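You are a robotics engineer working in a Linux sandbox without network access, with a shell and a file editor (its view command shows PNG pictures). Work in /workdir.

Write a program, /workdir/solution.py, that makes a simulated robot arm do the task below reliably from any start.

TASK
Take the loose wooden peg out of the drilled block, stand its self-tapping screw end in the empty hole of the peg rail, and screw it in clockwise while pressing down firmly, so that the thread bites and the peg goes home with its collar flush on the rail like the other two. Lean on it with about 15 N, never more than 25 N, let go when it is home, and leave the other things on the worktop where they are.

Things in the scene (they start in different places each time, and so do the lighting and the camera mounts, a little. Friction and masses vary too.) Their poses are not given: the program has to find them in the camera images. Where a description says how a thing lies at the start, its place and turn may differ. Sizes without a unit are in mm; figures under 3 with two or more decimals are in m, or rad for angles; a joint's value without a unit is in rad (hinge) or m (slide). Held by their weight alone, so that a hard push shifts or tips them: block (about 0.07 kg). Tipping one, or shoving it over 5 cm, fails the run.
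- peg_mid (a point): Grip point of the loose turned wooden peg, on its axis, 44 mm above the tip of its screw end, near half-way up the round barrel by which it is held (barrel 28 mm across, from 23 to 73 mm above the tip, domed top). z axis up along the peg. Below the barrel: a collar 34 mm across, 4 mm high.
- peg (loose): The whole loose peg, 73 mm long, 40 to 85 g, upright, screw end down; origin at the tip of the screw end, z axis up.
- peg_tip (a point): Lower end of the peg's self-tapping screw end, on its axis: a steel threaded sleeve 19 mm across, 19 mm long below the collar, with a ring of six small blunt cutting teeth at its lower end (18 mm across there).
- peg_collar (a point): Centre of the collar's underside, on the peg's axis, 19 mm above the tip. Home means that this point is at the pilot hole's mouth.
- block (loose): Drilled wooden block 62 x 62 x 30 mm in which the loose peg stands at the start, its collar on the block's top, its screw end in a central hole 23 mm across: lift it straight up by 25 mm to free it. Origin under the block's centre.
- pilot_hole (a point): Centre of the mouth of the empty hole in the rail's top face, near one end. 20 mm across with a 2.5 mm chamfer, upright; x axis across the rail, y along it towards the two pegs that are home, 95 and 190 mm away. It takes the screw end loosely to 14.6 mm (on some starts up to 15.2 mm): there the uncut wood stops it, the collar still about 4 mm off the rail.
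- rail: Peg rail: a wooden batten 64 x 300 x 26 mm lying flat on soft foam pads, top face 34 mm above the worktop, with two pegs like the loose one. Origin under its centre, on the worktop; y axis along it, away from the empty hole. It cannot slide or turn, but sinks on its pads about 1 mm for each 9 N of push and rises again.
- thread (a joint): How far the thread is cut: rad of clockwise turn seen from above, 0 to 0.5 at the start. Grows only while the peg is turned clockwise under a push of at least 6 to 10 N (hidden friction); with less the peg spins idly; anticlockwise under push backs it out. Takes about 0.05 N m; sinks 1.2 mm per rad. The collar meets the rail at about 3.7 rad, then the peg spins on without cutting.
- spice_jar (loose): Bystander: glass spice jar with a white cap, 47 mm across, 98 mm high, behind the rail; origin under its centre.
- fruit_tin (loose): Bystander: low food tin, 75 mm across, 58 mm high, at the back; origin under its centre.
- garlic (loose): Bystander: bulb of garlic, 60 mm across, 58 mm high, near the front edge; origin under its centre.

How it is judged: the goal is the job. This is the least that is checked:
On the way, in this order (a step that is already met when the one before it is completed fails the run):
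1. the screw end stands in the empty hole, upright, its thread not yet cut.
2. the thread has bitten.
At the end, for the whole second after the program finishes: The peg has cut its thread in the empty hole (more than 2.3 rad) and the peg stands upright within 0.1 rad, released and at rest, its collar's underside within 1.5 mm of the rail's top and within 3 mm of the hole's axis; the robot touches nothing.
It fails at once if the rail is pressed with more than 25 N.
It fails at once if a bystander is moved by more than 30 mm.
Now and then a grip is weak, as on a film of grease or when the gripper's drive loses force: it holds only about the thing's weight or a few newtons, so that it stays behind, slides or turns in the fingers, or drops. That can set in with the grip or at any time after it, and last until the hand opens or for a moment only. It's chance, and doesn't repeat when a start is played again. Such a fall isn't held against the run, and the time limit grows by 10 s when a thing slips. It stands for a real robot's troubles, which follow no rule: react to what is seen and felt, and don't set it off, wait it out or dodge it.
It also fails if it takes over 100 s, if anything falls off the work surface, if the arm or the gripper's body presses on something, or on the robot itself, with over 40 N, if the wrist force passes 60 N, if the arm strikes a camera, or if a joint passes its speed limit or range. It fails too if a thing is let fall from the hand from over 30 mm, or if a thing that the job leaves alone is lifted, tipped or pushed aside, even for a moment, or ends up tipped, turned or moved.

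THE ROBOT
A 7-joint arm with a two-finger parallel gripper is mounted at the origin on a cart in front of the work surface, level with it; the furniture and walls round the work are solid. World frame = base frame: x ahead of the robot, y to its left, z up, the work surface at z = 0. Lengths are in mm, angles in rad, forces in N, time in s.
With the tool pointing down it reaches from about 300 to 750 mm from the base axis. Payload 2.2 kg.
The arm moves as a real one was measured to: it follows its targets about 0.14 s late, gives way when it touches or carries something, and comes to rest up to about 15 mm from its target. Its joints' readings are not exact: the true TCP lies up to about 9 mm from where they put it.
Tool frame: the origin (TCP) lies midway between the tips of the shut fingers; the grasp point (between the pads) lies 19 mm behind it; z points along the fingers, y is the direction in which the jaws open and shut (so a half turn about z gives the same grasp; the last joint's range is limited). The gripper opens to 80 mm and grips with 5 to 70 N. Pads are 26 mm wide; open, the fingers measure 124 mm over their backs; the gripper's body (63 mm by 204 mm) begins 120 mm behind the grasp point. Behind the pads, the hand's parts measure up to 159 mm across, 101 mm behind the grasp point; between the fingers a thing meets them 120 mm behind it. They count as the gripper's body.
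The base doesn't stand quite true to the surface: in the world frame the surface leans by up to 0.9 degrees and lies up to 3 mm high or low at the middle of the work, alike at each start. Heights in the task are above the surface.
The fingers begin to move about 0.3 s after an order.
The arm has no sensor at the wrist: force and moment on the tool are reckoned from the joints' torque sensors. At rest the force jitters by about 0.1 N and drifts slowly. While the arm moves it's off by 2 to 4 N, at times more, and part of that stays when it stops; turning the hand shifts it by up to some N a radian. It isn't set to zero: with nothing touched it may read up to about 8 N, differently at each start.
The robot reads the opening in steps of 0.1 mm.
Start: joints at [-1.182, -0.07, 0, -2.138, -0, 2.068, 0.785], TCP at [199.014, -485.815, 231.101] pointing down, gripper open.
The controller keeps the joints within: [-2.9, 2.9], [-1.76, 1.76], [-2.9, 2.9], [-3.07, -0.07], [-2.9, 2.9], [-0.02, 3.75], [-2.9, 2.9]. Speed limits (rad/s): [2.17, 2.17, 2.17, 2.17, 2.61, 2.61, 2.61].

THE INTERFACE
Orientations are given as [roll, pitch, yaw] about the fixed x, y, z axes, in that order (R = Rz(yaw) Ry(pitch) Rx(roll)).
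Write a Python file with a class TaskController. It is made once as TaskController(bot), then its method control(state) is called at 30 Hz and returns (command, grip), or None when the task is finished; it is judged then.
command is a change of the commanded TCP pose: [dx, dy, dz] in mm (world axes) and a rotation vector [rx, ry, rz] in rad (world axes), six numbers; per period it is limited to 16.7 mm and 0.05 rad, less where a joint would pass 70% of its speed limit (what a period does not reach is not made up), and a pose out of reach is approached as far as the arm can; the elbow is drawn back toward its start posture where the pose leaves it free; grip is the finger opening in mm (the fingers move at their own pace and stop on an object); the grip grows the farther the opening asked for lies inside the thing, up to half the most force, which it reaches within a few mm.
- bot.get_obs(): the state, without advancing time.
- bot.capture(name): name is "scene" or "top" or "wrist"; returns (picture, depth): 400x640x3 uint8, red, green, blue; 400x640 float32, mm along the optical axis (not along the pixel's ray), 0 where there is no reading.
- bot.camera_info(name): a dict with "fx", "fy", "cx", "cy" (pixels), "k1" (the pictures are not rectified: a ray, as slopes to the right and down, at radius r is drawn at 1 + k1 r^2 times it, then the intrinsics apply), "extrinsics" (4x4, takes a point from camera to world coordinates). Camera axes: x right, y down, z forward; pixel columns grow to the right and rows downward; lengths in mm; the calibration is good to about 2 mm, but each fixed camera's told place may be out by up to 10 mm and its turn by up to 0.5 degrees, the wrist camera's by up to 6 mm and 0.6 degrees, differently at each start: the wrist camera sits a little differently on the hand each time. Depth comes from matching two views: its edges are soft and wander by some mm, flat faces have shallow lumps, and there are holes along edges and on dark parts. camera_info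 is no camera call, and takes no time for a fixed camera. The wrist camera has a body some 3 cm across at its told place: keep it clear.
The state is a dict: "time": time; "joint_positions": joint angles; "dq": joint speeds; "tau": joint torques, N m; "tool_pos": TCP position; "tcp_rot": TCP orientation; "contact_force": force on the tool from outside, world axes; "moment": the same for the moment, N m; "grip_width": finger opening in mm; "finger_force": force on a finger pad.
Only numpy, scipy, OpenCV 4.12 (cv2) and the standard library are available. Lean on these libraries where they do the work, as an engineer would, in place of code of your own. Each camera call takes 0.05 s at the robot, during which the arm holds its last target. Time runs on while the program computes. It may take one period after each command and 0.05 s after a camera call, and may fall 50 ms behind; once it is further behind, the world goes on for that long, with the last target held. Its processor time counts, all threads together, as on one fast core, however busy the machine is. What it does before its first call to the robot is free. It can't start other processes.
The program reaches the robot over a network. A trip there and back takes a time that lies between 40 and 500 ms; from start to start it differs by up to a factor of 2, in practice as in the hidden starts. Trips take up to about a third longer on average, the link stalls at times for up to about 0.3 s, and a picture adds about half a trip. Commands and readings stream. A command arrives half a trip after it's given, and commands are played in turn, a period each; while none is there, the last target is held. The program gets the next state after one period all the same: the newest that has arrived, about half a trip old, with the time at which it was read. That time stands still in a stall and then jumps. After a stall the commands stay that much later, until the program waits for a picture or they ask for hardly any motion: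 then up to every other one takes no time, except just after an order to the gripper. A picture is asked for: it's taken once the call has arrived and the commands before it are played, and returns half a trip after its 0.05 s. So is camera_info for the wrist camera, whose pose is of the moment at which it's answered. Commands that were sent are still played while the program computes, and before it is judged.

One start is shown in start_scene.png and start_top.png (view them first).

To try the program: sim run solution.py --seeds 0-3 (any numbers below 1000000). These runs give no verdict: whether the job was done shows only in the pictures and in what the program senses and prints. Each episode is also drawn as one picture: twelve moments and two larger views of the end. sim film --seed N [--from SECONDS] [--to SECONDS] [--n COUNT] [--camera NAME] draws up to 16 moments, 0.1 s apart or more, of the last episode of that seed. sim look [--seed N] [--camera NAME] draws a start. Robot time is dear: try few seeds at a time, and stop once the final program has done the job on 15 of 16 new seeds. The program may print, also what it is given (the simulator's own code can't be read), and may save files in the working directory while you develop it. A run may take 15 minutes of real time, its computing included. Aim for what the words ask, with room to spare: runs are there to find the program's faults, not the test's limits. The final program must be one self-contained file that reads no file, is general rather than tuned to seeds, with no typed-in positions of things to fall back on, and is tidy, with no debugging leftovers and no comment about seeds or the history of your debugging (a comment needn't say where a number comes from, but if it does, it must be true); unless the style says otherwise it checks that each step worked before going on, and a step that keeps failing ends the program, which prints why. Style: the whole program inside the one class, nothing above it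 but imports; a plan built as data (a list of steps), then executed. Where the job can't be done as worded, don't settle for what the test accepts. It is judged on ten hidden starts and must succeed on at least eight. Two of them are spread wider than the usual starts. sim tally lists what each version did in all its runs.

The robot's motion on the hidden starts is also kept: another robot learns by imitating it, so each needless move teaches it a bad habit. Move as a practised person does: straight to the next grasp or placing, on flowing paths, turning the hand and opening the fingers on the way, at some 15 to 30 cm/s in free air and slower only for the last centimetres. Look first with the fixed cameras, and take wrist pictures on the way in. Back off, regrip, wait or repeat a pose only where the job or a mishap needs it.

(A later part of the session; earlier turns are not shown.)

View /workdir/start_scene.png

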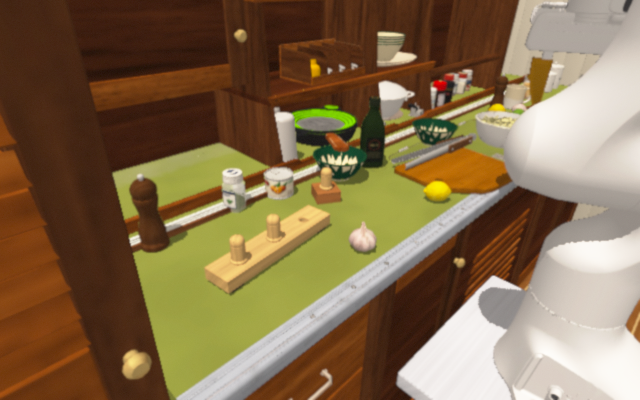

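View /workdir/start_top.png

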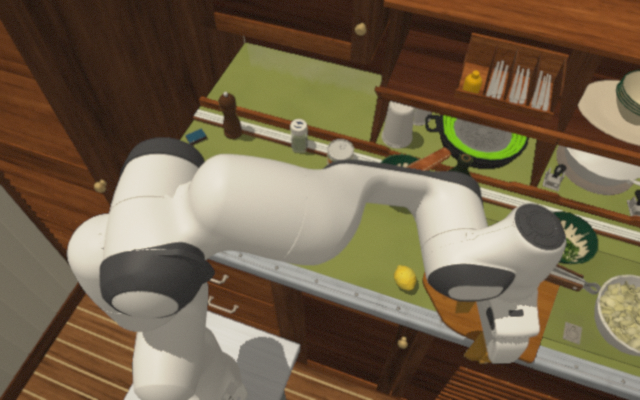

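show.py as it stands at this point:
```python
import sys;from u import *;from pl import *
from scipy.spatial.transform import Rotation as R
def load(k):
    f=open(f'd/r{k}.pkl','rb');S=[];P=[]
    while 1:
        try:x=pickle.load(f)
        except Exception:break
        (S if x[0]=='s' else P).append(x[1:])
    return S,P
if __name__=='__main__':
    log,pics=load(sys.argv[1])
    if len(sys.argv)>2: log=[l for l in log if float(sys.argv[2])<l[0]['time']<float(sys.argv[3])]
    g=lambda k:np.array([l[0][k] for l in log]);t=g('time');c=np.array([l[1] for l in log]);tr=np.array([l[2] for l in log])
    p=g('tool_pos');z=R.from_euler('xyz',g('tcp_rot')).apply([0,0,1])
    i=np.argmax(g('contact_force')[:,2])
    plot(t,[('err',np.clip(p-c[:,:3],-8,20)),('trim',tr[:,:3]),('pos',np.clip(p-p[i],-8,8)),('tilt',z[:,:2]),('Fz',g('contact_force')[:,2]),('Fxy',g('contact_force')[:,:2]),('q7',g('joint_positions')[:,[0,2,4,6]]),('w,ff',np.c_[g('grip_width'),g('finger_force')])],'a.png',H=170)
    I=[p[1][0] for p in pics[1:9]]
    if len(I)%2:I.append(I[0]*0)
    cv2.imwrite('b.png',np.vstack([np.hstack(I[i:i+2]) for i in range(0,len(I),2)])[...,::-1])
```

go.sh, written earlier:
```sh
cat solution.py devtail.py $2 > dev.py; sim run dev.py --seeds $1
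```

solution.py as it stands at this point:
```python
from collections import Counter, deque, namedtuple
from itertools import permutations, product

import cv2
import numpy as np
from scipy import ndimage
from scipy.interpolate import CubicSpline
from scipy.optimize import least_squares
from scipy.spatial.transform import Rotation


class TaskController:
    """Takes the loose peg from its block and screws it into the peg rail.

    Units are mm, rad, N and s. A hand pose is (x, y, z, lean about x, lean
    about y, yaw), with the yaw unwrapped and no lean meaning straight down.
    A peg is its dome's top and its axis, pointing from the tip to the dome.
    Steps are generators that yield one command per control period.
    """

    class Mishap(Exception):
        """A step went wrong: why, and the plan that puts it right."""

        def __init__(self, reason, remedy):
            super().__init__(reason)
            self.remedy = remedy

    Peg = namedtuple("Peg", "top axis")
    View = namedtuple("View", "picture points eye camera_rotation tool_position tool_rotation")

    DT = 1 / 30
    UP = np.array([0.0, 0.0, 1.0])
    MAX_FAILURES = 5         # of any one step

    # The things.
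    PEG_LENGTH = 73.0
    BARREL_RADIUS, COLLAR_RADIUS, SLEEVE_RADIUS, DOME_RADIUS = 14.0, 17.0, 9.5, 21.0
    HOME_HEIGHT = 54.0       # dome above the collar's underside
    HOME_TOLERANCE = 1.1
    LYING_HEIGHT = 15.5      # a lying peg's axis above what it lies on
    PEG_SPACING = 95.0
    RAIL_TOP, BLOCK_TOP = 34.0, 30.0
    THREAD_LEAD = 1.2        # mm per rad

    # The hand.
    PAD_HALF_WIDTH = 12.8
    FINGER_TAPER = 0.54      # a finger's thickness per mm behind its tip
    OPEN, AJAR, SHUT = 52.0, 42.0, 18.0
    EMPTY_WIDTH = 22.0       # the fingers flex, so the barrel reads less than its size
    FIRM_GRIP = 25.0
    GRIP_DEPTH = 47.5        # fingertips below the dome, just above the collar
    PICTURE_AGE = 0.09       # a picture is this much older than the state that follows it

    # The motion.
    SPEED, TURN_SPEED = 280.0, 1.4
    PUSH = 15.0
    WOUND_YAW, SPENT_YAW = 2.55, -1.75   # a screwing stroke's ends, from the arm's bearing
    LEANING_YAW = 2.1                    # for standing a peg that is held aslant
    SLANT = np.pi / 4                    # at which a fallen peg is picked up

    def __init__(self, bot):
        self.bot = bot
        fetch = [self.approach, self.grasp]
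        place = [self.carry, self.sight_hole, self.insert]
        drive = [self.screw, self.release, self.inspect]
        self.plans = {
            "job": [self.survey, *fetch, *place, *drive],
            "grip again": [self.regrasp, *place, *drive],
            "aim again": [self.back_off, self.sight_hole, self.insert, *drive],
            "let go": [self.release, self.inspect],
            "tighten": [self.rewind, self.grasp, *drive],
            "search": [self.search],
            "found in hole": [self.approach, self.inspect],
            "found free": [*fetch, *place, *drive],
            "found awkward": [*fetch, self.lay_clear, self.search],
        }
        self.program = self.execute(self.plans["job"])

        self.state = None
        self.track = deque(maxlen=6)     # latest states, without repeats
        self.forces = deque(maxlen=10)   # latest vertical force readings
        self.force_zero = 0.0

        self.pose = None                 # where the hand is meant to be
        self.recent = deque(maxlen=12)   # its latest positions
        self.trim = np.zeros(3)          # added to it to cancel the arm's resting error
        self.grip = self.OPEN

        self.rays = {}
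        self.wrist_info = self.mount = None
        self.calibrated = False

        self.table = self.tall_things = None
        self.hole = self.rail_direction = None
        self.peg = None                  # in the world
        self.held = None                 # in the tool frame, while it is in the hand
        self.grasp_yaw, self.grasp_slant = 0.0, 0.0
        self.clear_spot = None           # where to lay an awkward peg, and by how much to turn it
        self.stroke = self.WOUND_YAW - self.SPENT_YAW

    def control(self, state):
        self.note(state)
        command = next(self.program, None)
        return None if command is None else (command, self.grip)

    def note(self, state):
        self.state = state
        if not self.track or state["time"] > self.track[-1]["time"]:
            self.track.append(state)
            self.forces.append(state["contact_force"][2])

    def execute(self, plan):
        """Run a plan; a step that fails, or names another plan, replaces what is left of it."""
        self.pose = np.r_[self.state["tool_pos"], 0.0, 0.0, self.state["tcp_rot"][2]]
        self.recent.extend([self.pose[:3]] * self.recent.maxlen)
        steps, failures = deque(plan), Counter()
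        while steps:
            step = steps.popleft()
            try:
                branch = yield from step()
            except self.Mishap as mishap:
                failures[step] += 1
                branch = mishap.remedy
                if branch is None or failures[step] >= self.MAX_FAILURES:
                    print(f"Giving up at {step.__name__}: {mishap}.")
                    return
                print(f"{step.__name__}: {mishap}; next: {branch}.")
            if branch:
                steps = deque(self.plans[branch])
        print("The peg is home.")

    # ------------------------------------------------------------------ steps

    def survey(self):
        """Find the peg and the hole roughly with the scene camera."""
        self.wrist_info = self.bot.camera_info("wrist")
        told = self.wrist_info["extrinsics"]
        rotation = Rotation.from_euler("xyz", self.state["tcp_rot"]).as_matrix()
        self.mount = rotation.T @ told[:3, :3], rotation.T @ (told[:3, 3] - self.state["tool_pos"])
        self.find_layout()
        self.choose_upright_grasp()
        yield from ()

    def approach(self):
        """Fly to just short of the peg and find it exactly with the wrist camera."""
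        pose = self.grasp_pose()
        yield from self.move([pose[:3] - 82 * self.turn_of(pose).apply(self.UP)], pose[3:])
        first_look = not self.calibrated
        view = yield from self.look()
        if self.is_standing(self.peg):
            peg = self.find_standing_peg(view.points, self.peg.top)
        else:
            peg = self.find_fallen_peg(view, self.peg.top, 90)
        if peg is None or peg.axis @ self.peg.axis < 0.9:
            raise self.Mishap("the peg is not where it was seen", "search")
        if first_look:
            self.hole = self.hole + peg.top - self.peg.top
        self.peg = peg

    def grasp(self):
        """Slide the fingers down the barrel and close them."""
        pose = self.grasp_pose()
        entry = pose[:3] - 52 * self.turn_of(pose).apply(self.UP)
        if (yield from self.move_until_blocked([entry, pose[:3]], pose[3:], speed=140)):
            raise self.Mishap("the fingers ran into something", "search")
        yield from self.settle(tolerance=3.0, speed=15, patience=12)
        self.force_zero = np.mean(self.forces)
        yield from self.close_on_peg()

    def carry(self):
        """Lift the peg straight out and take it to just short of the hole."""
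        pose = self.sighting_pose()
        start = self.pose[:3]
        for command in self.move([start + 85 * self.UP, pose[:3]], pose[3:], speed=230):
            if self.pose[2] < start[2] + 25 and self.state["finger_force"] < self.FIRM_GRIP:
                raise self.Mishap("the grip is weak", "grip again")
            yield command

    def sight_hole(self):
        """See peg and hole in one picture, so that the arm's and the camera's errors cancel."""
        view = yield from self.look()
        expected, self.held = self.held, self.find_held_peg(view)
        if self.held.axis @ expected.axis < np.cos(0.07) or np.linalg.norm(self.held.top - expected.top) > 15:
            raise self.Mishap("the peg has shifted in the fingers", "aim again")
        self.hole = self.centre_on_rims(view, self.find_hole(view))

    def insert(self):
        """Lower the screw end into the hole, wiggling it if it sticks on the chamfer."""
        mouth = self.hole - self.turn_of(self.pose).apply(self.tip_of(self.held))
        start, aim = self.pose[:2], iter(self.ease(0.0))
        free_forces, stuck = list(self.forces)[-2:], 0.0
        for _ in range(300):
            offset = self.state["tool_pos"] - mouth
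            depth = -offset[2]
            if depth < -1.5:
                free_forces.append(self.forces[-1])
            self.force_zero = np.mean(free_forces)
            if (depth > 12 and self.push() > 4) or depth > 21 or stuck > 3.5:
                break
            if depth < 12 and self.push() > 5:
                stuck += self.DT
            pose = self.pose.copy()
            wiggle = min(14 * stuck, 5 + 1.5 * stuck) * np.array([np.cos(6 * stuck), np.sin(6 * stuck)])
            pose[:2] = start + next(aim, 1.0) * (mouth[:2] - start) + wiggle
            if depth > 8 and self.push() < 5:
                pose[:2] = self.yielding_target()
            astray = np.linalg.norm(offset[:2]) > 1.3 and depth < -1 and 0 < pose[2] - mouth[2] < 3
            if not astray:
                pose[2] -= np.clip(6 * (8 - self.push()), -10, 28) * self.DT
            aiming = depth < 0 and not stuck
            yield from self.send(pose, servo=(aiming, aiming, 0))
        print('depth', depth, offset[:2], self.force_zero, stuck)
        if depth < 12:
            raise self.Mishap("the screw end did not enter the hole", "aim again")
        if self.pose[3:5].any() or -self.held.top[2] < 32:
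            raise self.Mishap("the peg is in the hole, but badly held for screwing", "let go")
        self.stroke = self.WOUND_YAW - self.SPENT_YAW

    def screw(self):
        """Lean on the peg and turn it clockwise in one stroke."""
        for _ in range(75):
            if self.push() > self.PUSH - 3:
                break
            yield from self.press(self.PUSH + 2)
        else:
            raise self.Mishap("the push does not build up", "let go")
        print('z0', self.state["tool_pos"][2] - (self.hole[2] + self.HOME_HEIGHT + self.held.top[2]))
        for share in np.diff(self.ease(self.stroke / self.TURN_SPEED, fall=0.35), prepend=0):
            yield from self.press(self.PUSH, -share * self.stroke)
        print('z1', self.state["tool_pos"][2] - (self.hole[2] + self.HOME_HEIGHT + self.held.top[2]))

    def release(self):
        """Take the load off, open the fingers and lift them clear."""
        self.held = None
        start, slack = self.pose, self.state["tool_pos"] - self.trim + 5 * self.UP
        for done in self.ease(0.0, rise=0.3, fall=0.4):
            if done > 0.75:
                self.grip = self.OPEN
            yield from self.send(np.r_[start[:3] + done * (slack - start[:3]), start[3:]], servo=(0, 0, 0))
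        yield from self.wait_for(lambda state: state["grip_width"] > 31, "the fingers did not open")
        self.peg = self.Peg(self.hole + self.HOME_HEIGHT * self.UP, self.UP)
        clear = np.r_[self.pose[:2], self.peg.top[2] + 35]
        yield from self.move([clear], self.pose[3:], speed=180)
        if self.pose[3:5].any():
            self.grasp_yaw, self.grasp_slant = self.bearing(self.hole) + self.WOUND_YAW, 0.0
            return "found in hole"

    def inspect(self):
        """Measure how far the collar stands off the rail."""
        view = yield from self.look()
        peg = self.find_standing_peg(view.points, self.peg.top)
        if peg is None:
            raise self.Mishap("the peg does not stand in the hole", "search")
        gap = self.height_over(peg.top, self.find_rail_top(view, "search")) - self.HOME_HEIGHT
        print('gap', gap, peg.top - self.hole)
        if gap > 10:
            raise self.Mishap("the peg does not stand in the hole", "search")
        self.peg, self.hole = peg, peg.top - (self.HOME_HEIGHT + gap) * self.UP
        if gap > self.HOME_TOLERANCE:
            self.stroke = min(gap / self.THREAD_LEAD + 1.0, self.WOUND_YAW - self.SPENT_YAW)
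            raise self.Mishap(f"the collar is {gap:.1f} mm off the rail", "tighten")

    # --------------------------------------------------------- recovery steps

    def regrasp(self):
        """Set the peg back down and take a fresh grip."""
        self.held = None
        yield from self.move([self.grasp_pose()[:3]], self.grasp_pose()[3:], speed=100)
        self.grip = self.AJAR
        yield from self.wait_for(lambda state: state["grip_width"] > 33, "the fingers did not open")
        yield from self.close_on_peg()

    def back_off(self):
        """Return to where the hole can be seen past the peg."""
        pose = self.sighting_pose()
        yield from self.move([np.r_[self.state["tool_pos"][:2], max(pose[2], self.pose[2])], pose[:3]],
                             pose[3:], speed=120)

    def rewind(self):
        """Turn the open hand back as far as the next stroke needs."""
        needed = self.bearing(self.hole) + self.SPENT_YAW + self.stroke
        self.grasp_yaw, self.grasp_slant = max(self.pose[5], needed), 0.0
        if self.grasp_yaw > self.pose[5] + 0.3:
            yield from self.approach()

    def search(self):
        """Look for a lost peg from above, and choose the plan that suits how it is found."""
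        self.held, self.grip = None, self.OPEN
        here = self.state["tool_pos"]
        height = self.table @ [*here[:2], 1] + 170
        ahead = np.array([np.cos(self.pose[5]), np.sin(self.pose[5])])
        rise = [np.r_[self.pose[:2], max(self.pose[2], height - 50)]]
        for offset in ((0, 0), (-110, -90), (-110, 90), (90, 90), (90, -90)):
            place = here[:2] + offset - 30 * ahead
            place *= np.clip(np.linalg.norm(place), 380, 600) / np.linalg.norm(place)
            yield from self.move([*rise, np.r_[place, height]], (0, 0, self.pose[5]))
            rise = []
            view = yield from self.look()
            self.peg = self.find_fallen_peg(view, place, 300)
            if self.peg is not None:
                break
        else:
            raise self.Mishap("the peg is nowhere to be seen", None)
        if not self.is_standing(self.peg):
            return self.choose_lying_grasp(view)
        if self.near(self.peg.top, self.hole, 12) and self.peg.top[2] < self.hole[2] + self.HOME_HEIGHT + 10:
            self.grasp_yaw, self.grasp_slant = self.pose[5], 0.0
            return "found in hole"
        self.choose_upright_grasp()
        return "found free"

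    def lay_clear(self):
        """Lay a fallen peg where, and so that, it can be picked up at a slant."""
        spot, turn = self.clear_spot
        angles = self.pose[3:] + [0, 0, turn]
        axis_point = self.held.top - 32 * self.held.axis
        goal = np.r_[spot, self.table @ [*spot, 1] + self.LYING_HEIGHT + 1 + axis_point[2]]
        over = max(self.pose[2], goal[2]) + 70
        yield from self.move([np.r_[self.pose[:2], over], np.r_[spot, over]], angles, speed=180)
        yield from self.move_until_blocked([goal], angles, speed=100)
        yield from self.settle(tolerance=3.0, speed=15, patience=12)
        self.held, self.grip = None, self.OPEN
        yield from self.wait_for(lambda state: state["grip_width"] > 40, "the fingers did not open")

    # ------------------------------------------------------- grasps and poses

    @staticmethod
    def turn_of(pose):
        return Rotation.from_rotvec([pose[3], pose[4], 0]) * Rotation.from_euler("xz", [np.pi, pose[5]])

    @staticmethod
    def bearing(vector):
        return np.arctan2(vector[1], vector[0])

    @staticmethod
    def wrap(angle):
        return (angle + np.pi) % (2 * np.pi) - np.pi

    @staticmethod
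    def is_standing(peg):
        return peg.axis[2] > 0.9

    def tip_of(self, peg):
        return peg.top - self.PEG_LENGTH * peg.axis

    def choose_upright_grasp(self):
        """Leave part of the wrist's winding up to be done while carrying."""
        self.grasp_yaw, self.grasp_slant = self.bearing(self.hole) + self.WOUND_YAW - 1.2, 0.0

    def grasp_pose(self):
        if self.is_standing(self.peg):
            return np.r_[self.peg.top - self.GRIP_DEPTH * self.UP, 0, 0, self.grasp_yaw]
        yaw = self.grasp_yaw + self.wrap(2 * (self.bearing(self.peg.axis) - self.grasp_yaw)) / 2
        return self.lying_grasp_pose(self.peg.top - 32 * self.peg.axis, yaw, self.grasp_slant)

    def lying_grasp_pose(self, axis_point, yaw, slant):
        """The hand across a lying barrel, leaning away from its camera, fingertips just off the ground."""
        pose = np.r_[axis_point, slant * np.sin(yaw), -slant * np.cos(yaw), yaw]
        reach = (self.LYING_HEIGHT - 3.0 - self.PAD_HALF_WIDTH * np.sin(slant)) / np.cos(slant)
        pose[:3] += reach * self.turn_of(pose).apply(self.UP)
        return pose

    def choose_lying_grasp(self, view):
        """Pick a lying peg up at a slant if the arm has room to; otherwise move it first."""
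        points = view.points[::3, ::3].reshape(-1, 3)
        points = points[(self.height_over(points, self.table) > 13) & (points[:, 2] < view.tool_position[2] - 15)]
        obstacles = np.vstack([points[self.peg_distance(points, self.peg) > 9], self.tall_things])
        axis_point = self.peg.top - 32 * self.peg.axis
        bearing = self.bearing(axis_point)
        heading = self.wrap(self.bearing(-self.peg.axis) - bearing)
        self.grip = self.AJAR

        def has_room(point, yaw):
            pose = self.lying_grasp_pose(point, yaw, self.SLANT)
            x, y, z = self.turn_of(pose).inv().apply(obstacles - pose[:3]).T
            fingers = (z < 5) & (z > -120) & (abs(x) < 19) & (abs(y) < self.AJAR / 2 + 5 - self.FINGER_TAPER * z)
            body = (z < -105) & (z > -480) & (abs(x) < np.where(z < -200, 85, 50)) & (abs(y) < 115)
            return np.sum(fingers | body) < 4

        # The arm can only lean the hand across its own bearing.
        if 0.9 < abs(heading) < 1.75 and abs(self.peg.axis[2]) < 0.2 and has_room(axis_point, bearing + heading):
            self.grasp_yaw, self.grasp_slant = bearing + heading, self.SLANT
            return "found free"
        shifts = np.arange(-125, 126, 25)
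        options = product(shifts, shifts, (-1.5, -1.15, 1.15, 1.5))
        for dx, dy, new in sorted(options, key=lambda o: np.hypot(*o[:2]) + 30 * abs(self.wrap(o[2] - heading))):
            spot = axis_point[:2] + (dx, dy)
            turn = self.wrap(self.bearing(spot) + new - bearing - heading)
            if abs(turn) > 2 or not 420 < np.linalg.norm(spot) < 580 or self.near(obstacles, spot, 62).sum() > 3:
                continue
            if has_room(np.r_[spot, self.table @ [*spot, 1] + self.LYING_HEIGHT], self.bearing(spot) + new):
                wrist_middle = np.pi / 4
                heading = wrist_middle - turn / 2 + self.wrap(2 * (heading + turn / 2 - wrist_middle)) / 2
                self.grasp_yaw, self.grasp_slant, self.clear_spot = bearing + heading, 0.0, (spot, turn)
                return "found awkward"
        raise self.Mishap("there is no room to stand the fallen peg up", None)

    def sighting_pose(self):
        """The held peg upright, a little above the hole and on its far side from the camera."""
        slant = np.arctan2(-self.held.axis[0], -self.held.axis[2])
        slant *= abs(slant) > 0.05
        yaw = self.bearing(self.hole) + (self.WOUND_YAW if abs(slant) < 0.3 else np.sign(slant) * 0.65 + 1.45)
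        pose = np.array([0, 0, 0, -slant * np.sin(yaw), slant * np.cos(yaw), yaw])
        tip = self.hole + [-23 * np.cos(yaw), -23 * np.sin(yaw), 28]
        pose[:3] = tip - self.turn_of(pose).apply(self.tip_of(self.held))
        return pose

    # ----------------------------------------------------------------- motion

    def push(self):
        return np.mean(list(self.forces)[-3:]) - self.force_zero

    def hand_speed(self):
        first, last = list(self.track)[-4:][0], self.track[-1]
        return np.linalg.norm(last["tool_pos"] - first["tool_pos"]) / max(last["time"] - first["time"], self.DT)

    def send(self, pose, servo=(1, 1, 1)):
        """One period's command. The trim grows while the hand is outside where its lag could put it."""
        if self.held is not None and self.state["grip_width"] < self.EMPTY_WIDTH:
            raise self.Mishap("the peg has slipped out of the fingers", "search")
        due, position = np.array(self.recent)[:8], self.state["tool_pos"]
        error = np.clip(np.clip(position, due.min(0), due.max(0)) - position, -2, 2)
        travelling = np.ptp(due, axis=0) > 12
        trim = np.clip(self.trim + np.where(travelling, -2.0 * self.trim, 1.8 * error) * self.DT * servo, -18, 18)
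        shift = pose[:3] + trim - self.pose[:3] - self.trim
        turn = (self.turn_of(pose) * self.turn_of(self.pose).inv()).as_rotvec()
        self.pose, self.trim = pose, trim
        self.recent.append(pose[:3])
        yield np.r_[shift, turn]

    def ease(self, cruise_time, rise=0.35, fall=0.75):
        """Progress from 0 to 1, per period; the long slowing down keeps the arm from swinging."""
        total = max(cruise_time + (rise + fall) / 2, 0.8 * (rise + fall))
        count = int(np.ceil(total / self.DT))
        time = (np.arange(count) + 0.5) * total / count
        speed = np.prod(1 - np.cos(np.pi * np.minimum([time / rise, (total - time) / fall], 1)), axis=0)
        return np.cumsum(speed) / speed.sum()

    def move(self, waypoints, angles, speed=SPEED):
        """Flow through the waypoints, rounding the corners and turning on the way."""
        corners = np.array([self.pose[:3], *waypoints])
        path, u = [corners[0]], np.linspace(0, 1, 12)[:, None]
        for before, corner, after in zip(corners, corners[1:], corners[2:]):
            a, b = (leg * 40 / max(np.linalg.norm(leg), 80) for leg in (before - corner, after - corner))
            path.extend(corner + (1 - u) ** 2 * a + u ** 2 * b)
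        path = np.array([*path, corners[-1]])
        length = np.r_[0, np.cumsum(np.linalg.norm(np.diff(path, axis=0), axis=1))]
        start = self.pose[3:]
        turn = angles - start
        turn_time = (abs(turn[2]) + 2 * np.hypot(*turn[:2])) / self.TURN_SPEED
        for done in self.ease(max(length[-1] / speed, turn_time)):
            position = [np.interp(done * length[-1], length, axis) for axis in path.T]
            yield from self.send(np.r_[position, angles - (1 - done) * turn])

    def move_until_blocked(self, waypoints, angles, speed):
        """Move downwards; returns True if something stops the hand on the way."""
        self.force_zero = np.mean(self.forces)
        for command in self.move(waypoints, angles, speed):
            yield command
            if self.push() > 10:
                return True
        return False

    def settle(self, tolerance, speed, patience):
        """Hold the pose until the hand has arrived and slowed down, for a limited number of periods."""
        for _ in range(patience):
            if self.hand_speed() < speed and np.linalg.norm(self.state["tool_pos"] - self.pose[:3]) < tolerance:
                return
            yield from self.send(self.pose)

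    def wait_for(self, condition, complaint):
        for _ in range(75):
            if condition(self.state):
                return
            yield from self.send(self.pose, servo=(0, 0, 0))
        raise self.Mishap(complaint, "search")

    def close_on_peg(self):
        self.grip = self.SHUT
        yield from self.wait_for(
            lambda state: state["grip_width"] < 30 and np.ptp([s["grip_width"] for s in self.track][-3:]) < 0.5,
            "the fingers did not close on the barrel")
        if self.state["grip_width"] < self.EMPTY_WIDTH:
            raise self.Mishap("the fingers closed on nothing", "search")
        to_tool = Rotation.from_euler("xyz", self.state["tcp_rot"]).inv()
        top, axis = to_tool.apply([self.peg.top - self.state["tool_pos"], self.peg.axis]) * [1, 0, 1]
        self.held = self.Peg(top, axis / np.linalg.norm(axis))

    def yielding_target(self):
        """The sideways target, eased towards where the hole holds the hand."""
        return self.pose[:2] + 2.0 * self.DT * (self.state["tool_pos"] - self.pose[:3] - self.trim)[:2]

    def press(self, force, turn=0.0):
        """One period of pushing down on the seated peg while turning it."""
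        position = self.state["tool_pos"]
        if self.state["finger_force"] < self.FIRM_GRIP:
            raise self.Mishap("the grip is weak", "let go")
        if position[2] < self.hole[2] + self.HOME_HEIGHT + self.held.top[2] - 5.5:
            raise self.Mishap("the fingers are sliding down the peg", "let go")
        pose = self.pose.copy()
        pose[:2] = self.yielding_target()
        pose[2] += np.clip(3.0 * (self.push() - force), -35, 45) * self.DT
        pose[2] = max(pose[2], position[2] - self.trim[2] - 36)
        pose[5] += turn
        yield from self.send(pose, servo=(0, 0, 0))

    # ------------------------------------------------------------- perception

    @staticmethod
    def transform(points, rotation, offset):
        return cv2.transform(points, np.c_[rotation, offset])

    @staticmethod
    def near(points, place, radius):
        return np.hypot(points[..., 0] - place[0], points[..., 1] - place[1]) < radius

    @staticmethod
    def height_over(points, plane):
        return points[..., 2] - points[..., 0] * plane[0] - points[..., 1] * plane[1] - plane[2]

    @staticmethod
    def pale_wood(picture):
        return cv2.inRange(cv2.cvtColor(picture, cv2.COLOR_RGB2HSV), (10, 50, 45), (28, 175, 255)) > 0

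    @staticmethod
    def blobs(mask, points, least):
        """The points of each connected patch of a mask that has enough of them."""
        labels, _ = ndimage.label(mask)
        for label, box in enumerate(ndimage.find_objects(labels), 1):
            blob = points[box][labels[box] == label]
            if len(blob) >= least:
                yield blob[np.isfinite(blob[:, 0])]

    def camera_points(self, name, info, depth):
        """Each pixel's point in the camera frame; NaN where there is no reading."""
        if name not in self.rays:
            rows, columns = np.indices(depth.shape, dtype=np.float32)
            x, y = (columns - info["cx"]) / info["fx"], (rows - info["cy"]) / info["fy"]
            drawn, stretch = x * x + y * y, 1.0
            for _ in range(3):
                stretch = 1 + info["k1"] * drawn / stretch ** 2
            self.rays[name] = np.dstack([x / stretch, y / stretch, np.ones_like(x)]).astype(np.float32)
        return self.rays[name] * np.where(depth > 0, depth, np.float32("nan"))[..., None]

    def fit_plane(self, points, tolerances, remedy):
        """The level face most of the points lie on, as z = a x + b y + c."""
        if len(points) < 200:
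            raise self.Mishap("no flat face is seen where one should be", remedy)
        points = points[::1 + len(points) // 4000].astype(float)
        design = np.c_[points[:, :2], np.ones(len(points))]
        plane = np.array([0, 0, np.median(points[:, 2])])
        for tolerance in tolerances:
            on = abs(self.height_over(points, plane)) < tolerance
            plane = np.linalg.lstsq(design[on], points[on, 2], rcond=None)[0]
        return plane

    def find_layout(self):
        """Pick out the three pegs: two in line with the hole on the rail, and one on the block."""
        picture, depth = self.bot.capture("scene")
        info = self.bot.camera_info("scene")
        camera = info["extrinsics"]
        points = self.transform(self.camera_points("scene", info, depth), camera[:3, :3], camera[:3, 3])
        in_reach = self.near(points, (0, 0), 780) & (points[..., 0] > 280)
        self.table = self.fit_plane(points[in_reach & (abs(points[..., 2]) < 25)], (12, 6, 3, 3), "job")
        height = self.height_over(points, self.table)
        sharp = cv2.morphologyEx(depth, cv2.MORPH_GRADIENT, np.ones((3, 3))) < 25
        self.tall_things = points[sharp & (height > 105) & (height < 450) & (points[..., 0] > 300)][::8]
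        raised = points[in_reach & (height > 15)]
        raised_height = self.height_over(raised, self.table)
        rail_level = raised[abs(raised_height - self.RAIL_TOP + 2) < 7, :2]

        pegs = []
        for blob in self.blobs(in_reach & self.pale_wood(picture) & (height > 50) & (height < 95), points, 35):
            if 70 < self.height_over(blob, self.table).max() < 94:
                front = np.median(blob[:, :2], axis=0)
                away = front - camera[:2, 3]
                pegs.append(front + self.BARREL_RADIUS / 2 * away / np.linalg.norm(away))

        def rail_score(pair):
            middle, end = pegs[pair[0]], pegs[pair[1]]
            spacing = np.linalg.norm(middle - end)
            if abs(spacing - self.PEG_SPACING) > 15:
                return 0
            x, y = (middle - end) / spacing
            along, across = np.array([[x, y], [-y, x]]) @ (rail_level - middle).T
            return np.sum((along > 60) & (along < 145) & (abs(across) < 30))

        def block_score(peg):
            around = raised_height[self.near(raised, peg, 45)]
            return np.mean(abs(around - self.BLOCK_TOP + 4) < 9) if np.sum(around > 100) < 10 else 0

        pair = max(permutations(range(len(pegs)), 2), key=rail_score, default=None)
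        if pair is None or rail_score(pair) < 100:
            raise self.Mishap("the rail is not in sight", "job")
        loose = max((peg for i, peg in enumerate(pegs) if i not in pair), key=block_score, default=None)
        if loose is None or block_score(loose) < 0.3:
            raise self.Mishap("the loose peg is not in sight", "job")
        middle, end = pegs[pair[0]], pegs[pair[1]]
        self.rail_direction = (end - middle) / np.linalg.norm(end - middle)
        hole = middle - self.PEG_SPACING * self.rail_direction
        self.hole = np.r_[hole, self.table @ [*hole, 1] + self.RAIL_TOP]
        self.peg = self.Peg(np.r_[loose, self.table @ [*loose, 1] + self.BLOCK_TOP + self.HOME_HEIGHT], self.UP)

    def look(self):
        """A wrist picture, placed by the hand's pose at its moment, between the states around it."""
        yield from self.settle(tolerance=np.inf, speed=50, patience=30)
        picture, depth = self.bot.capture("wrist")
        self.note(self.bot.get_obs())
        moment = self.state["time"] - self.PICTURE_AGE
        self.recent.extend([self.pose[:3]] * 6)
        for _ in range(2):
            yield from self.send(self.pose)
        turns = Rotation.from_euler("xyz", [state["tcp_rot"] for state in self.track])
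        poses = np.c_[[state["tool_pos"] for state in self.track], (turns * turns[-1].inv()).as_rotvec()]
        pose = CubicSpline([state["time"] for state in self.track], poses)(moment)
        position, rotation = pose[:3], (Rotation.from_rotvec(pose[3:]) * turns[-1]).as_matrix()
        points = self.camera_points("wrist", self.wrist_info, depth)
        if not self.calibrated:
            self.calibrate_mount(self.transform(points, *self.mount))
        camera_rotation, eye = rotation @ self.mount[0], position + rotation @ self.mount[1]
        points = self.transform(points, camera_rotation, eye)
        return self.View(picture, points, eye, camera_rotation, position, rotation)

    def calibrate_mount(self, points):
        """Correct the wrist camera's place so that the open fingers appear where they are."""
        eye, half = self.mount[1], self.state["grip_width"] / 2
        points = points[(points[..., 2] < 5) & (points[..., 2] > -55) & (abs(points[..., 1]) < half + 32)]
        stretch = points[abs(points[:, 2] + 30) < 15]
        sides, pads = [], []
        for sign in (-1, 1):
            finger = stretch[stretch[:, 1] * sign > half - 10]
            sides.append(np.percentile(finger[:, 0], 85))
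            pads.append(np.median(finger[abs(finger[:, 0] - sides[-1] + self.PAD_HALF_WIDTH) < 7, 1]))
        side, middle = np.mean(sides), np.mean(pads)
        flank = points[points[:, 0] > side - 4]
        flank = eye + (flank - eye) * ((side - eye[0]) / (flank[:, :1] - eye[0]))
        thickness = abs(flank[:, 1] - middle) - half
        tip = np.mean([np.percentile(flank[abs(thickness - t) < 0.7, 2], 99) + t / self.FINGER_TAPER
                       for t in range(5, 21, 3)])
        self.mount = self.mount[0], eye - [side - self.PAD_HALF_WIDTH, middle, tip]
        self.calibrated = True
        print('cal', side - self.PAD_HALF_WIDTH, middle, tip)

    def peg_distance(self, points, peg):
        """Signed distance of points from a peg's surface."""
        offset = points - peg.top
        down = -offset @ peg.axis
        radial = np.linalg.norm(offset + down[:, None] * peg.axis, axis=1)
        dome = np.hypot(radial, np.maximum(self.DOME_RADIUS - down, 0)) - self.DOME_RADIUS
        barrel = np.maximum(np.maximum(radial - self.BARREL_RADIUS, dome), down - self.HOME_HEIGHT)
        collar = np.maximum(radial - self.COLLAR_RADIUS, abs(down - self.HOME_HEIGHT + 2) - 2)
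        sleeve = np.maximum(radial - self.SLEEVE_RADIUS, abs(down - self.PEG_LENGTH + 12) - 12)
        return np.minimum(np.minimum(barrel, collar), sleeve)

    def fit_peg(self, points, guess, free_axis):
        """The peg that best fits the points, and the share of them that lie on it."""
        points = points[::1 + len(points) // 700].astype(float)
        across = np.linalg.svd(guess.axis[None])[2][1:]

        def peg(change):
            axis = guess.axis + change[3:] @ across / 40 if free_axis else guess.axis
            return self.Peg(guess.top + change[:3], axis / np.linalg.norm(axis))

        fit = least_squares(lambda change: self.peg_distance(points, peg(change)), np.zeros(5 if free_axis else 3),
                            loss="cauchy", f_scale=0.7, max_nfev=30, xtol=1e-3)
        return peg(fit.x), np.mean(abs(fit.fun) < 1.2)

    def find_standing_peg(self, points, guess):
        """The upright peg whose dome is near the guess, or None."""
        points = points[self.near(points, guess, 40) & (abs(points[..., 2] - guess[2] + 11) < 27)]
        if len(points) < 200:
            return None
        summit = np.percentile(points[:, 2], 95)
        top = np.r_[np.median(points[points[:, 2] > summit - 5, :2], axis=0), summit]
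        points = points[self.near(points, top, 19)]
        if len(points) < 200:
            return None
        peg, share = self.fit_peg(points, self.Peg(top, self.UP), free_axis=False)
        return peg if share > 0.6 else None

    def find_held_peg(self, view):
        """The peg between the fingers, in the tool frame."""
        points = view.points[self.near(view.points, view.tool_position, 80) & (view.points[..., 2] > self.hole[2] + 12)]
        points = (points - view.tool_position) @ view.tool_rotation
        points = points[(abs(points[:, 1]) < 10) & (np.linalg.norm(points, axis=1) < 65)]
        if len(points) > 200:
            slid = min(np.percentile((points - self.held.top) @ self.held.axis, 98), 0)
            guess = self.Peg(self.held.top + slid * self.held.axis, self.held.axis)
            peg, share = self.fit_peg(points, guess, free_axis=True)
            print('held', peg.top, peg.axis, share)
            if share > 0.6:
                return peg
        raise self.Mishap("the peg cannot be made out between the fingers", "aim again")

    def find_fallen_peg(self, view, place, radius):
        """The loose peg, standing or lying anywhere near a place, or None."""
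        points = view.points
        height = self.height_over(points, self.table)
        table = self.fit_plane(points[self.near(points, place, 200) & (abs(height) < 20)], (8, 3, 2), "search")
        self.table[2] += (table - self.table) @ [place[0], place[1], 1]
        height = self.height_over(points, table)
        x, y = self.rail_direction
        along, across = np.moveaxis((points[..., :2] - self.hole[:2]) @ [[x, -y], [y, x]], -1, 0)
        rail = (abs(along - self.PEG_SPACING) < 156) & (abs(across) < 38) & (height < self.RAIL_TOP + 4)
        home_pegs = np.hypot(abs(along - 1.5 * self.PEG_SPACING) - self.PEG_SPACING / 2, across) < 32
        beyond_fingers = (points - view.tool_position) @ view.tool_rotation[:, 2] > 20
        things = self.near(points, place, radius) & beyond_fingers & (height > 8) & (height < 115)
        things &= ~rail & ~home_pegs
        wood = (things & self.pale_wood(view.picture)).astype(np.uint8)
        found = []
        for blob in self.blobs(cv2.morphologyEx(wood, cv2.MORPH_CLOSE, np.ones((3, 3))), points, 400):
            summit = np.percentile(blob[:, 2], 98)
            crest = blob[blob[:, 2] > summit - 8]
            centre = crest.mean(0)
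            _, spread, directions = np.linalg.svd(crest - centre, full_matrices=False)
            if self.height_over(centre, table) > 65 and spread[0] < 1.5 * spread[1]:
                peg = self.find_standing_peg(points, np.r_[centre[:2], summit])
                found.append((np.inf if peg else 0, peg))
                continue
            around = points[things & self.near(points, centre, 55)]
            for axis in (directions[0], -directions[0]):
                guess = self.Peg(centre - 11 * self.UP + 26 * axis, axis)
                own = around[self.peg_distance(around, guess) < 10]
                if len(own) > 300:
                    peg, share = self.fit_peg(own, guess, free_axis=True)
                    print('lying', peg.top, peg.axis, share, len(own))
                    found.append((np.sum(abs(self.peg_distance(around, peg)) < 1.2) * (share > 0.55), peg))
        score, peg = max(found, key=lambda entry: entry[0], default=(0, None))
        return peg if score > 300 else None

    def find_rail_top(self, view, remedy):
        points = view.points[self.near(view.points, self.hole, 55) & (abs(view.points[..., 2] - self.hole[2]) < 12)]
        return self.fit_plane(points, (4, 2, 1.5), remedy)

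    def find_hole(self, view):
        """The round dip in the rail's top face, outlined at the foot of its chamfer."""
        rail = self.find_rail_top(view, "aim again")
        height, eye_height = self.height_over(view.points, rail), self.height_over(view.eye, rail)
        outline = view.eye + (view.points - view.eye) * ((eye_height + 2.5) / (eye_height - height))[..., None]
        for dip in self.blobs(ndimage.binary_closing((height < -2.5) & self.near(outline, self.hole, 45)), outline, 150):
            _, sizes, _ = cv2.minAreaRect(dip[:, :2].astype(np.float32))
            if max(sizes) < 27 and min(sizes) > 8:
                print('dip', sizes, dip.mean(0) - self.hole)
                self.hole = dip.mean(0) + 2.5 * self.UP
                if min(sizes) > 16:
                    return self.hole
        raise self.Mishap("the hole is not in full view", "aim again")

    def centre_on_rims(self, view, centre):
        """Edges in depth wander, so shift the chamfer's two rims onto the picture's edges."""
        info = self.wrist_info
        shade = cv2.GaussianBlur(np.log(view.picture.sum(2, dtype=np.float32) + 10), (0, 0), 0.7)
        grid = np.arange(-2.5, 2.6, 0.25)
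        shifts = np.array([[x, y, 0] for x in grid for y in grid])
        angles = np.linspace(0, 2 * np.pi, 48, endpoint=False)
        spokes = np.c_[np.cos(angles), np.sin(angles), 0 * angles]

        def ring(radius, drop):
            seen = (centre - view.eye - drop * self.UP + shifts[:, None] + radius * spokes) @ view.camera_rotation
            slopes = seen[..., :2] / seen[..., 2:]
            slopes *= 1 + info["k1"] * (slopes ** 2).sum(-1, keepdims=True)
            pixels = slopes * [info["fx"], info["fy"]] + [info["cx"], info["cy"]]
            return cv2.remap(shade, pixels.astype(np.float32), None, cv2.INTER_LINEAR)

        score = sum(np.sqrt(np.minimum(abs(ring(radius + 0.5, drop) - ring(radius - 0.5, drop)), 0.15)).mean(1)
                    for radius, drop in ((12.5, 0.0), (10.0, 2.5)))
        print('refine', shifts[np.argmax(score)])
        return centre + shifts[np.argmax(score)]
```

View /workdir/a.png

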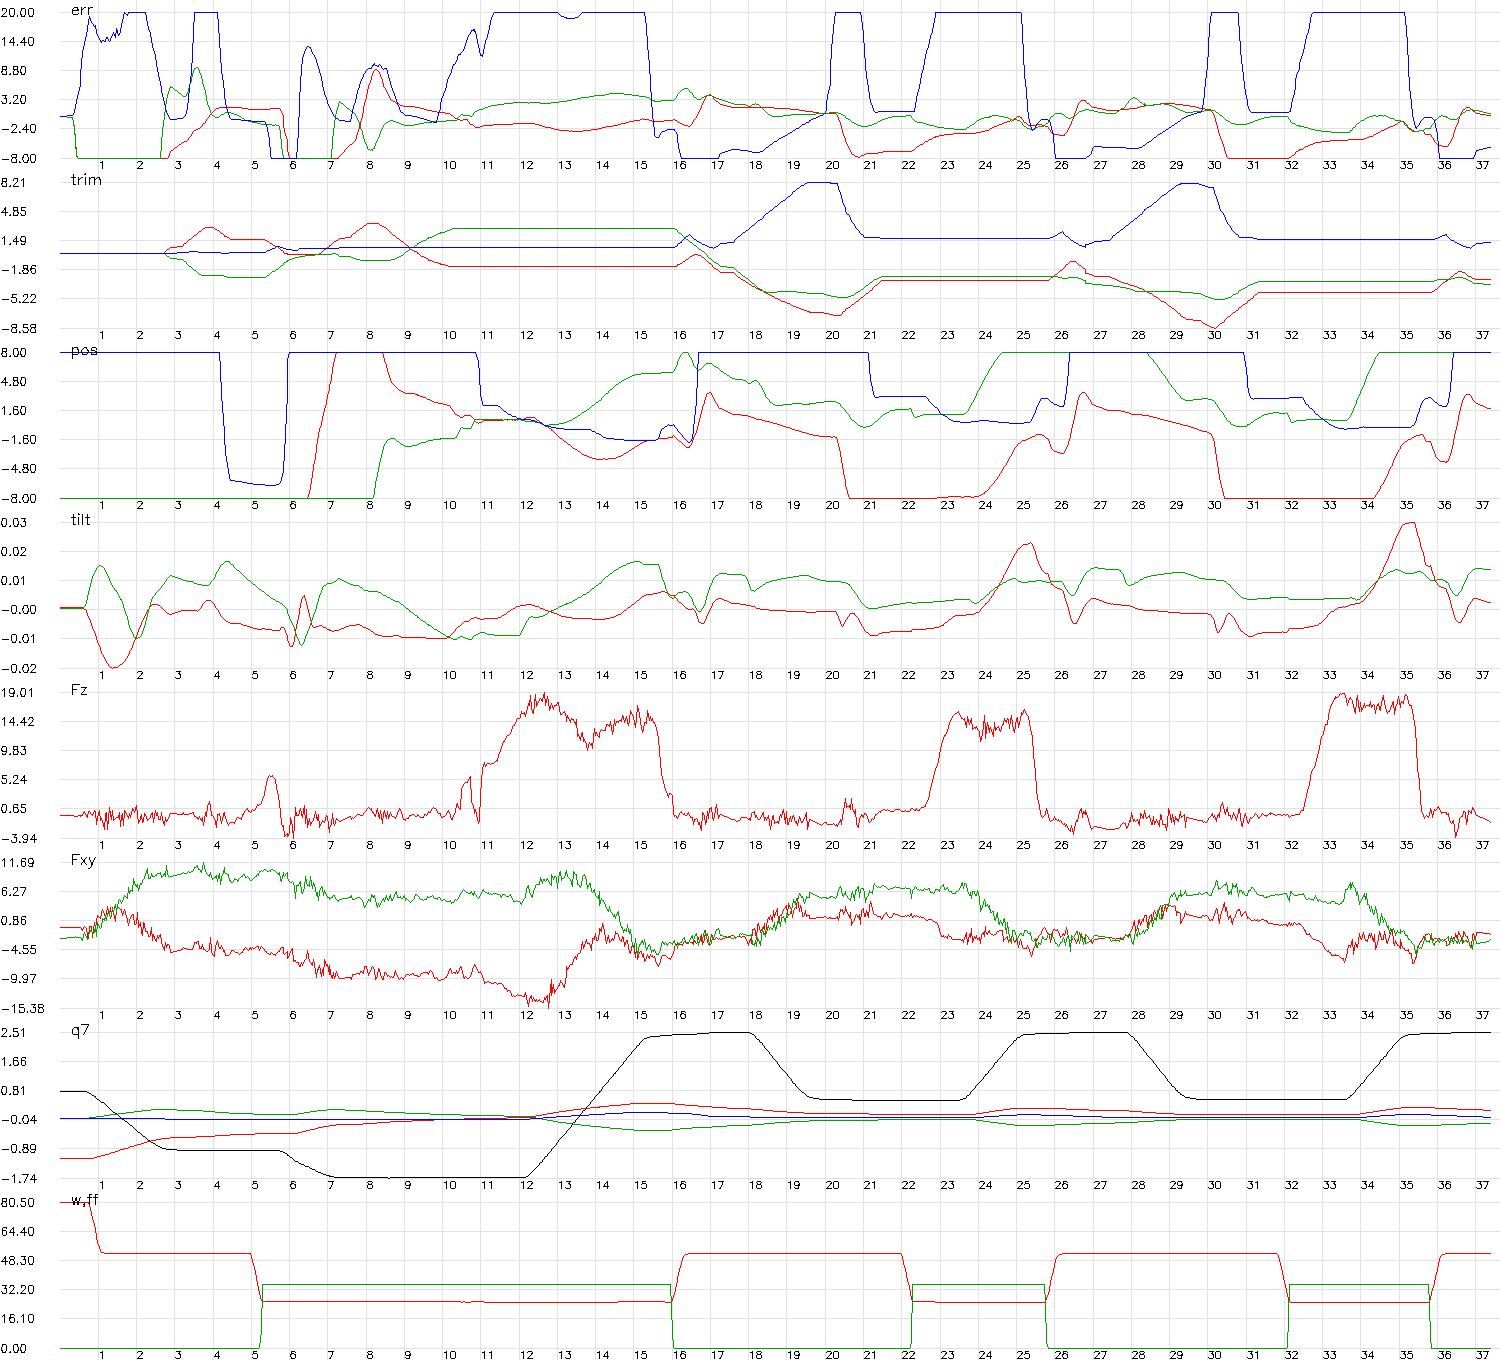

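```bash
cd /workdir; python3 - <<'E'
exec(open('ed.py').read())
sub('send','''
    def send(self, pose, trimming=0.0):
        """One period's command; trimming is the rate, per axis, at which the trim changes."""
        if self.held is not None and self.state["grip_width"] < self.EMPTY_WIDTH:
            raise self.Mishap("the peg has slipped out of the fingers", "search")
        shift = pose[:3] - self.pose[:3] + trimming * self.DT
        turn = (self.turn_of(pose) * self.turn_of(self.pose).inv()).as_rotvec()
        self.pose, self.trim = pose, self.trim + trimming * self.DT
        self.recent.append(pose[:3])
        yield np.r_[shift, turn]

    def correction(self):
        """Trimming that works off the part of the hand's error which its lag does not explain."""
        due, position = np.array(self.recent)[:8], self.state["tool_pos"]
        error = np.clip(position, due.min(0), due.max(0)) - position
        return 1.8 * np.clip(error, -4, 4) - np.where(abs(self.trim) > 15, self.trim, 0)
''')
rep("    def move(self, waypoints, angles, speed=SPEED):","    def move(self, waypoints, angles, speed=SPEED, exact=False):")
rep('''self.ease(max(length[-1] / speed, turn_time)):''','''self.ease(max(length[-1] / speed, turn_time), fall=1.25 if exact else 0.75):''')
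rep('''            yield from self.send(np.r_[position, angles - (1 - done) * turn])''','''            trimming = self.correction() if exact else -3 * self.trim
            yield from self.send(np.r_[position, angles - (1 - done) * turn], trimming)''')
sub('move_until_blocked','''
    def reach(self, waypoints, angles):
        """Move down to an exact place; returns False if something stops the hand on the way."""
        self.force_zero = np.mean(self.forces)
        for command in self.move(waypoints, angles, speed=140, exact=True):
            yield command
            if self.push() > 10:
                return False
        for _ in range(20):
            if self.hand_speed() < 15 and np.linalg.norm(self.state["tool_pos"] - self.pose[:3]) < 3:
                break
            yield from self.send(self.pose, self.correction())
        return True
''')
sub('settle','')
s=s.replace("        return True\n\n\n","        return True\n\n")
rep('''        if (yield from self.move_until_blocked([entry, pose[:3]], pose[3:], speed=140)):''','''        if not (yield from self.reach([entry, pose[:3]], pose[3:])):''')
rep('''        yield from self.move_until_blocked([goal], angles, speed=100)
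''','''        yield from self.reach([goal], angles)
''')
rep("        yield from self.settle(tolerance=3.0, speed=15, patience=12)\n","")
rep("        yield from self.settle(tolerance=np.inf, speed=50, patience=30)\n","""        for _ in range(30):
            if self.hand_speed() < 50:
                break
            yield from self.send(self.pose)
""")
rep("yield from self.send(pose, servo=(aiming, aiming, 0))","yield from self.send(pose, self.correction() * (aiming, aiming, 0))")
rep(", servo=(0, 0, 0))",")")
rep("[-23 * np.cos(yaw), -23 * np.sin(yaw), 28]","[-26 * np.cos(yaw), -26 * np.sin(yaw), 28]")
rep('''self.push() > self.PUSH - 3:
                break
            yield from self.press(self.PUSH + 2)''','''self.push() > self.PUSH - 4:
                break
            yield from self.press(gain=3.0)''')
rep("self.press(self.PUSH, -share * self.stroke)","self.press(gain=1.3, turn=-share * self.stroke)")
rep("def press(self, force, turn=0.0)","def press(self, gain, turn=0.0)")
rep("        pose[2] += np.clip(3.0 * (self.push() - force), -35, 45) * self.DT\n","        excess = self.push() - self.PUSH\n        pose[2] += np.clip(gain * excess + 6 * max(excess - 4, 0), -35, 60) * self.DT\n")
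rep("self.grasp_pose()[3:], speed=100)","self.grasp_pose()[3:])")
rep('''        yield from self.move([self.grasp_pose()[:3]], self.grasp_pose()[3:])''','''        pose = self.grasp_pose()
        yield from self.move([pose[:3]], pose[3:], speed=100)''')
save()
E
cat > x2.py <<'E'
_B2=TaskController
class TaskController(_B2):
    def meas(s,tag):
        v=yield from s.look();p=s.find_held_peg(v);top=v.tool_position+v.tool_rotation@p.top;pl=s.find_rail_top(v,None)
        print(tag,'F',s.push(),'gap',s.height_over(top,pl)-54,'tilt*1000',1000*((v.tool_rotation@p.axis)[:2]+pl[:2]))
    def screw(s):
        for _ in range(20): yield from s.press(3.)
        yield from s.meas('pre')
        yield from super().screw()
        for f in (15,10,5,1):
            s.PUSH=f
            for _ in range(45): yield from s.press(2.)
            yield from s.meas('post')
        s.PUSH=15
E
sh go.sh 2-2 x2.py; python3 show.py 17
```

View /workdir/a.png

```text
seed 2: ran (24.66 s)
  peaks (forces smoothed over 0.04 s; joint_speed as a share of its limit): {'wrist_N': 21.49, 'joint_speed': 0.53}
  printed:
    log 17
    cal -4.449237 1.5057116 4.133875645311145
    held [  1.26  -0.06 -46.7 ] [-0.03 -0.02 -1.  ] 0.9306451612903226
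    dip (20.540023803710938, 22.226421356201172) [ 3.43  2.73 -3.89]
    refine [ 0.  -0.5  0. ]
    depth 15.881555852883295 [-0.89  1.83] -2.242758384261209 0.36666666666666664
    held [  1.15  -0.36 -46.86] [-0.04 -0.02 -1.  ] 0.9411764705882353
    pre F 13.877814240437843 gap 2.7897507718089187 tilt*1000 [ 23.79 -18.63]
    z0 1.3070184626828905
    z1 -1.6426535283943835
    held [  1.27   0.11 -46.86] [-0.03 -0.02 -1.  ] 0.9216589861751152
    post F 17.94532411730669 gap -0.10762583353460542 tilt*1000 [18.24 26.89]
    held [  1.05  -0.27 -46.8 ] [-0.04 -0.04 -1.  ] 0.9352850539291218
    post F 9.440799757812922 gap 0.00011178873219819252 tilt*1000 [41.32 34.62]
    held [  1.07   0.09 -46.75] [-0.03 -0.02 -1.  ] 0.926829268292683
    post F 5.306623541753815 gap 0.11594219760866054 tilt*1000 [25.18 34.55]
    held [  1.28  -0.06 -46.7 ] [-0.03 -0.03 -1.  ] 0.9526717557251908
    post F 0.9228534806560755 gap 0.3402446139886379 tilt*1000 [32.92 29.89]
    gap 0.6620891824608535 [-0.78 -0.47 55.02]
    The peg is home.
    survey@0.0 approach@0.0 grasp@3.1 carry@5.2 sight_hole@6.6 insert@7.2 screw@9.5 release@21.1 inspect@23.0
seed 2 drawn, picture: /workdir/pics/film_18_2.png
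1 run
```

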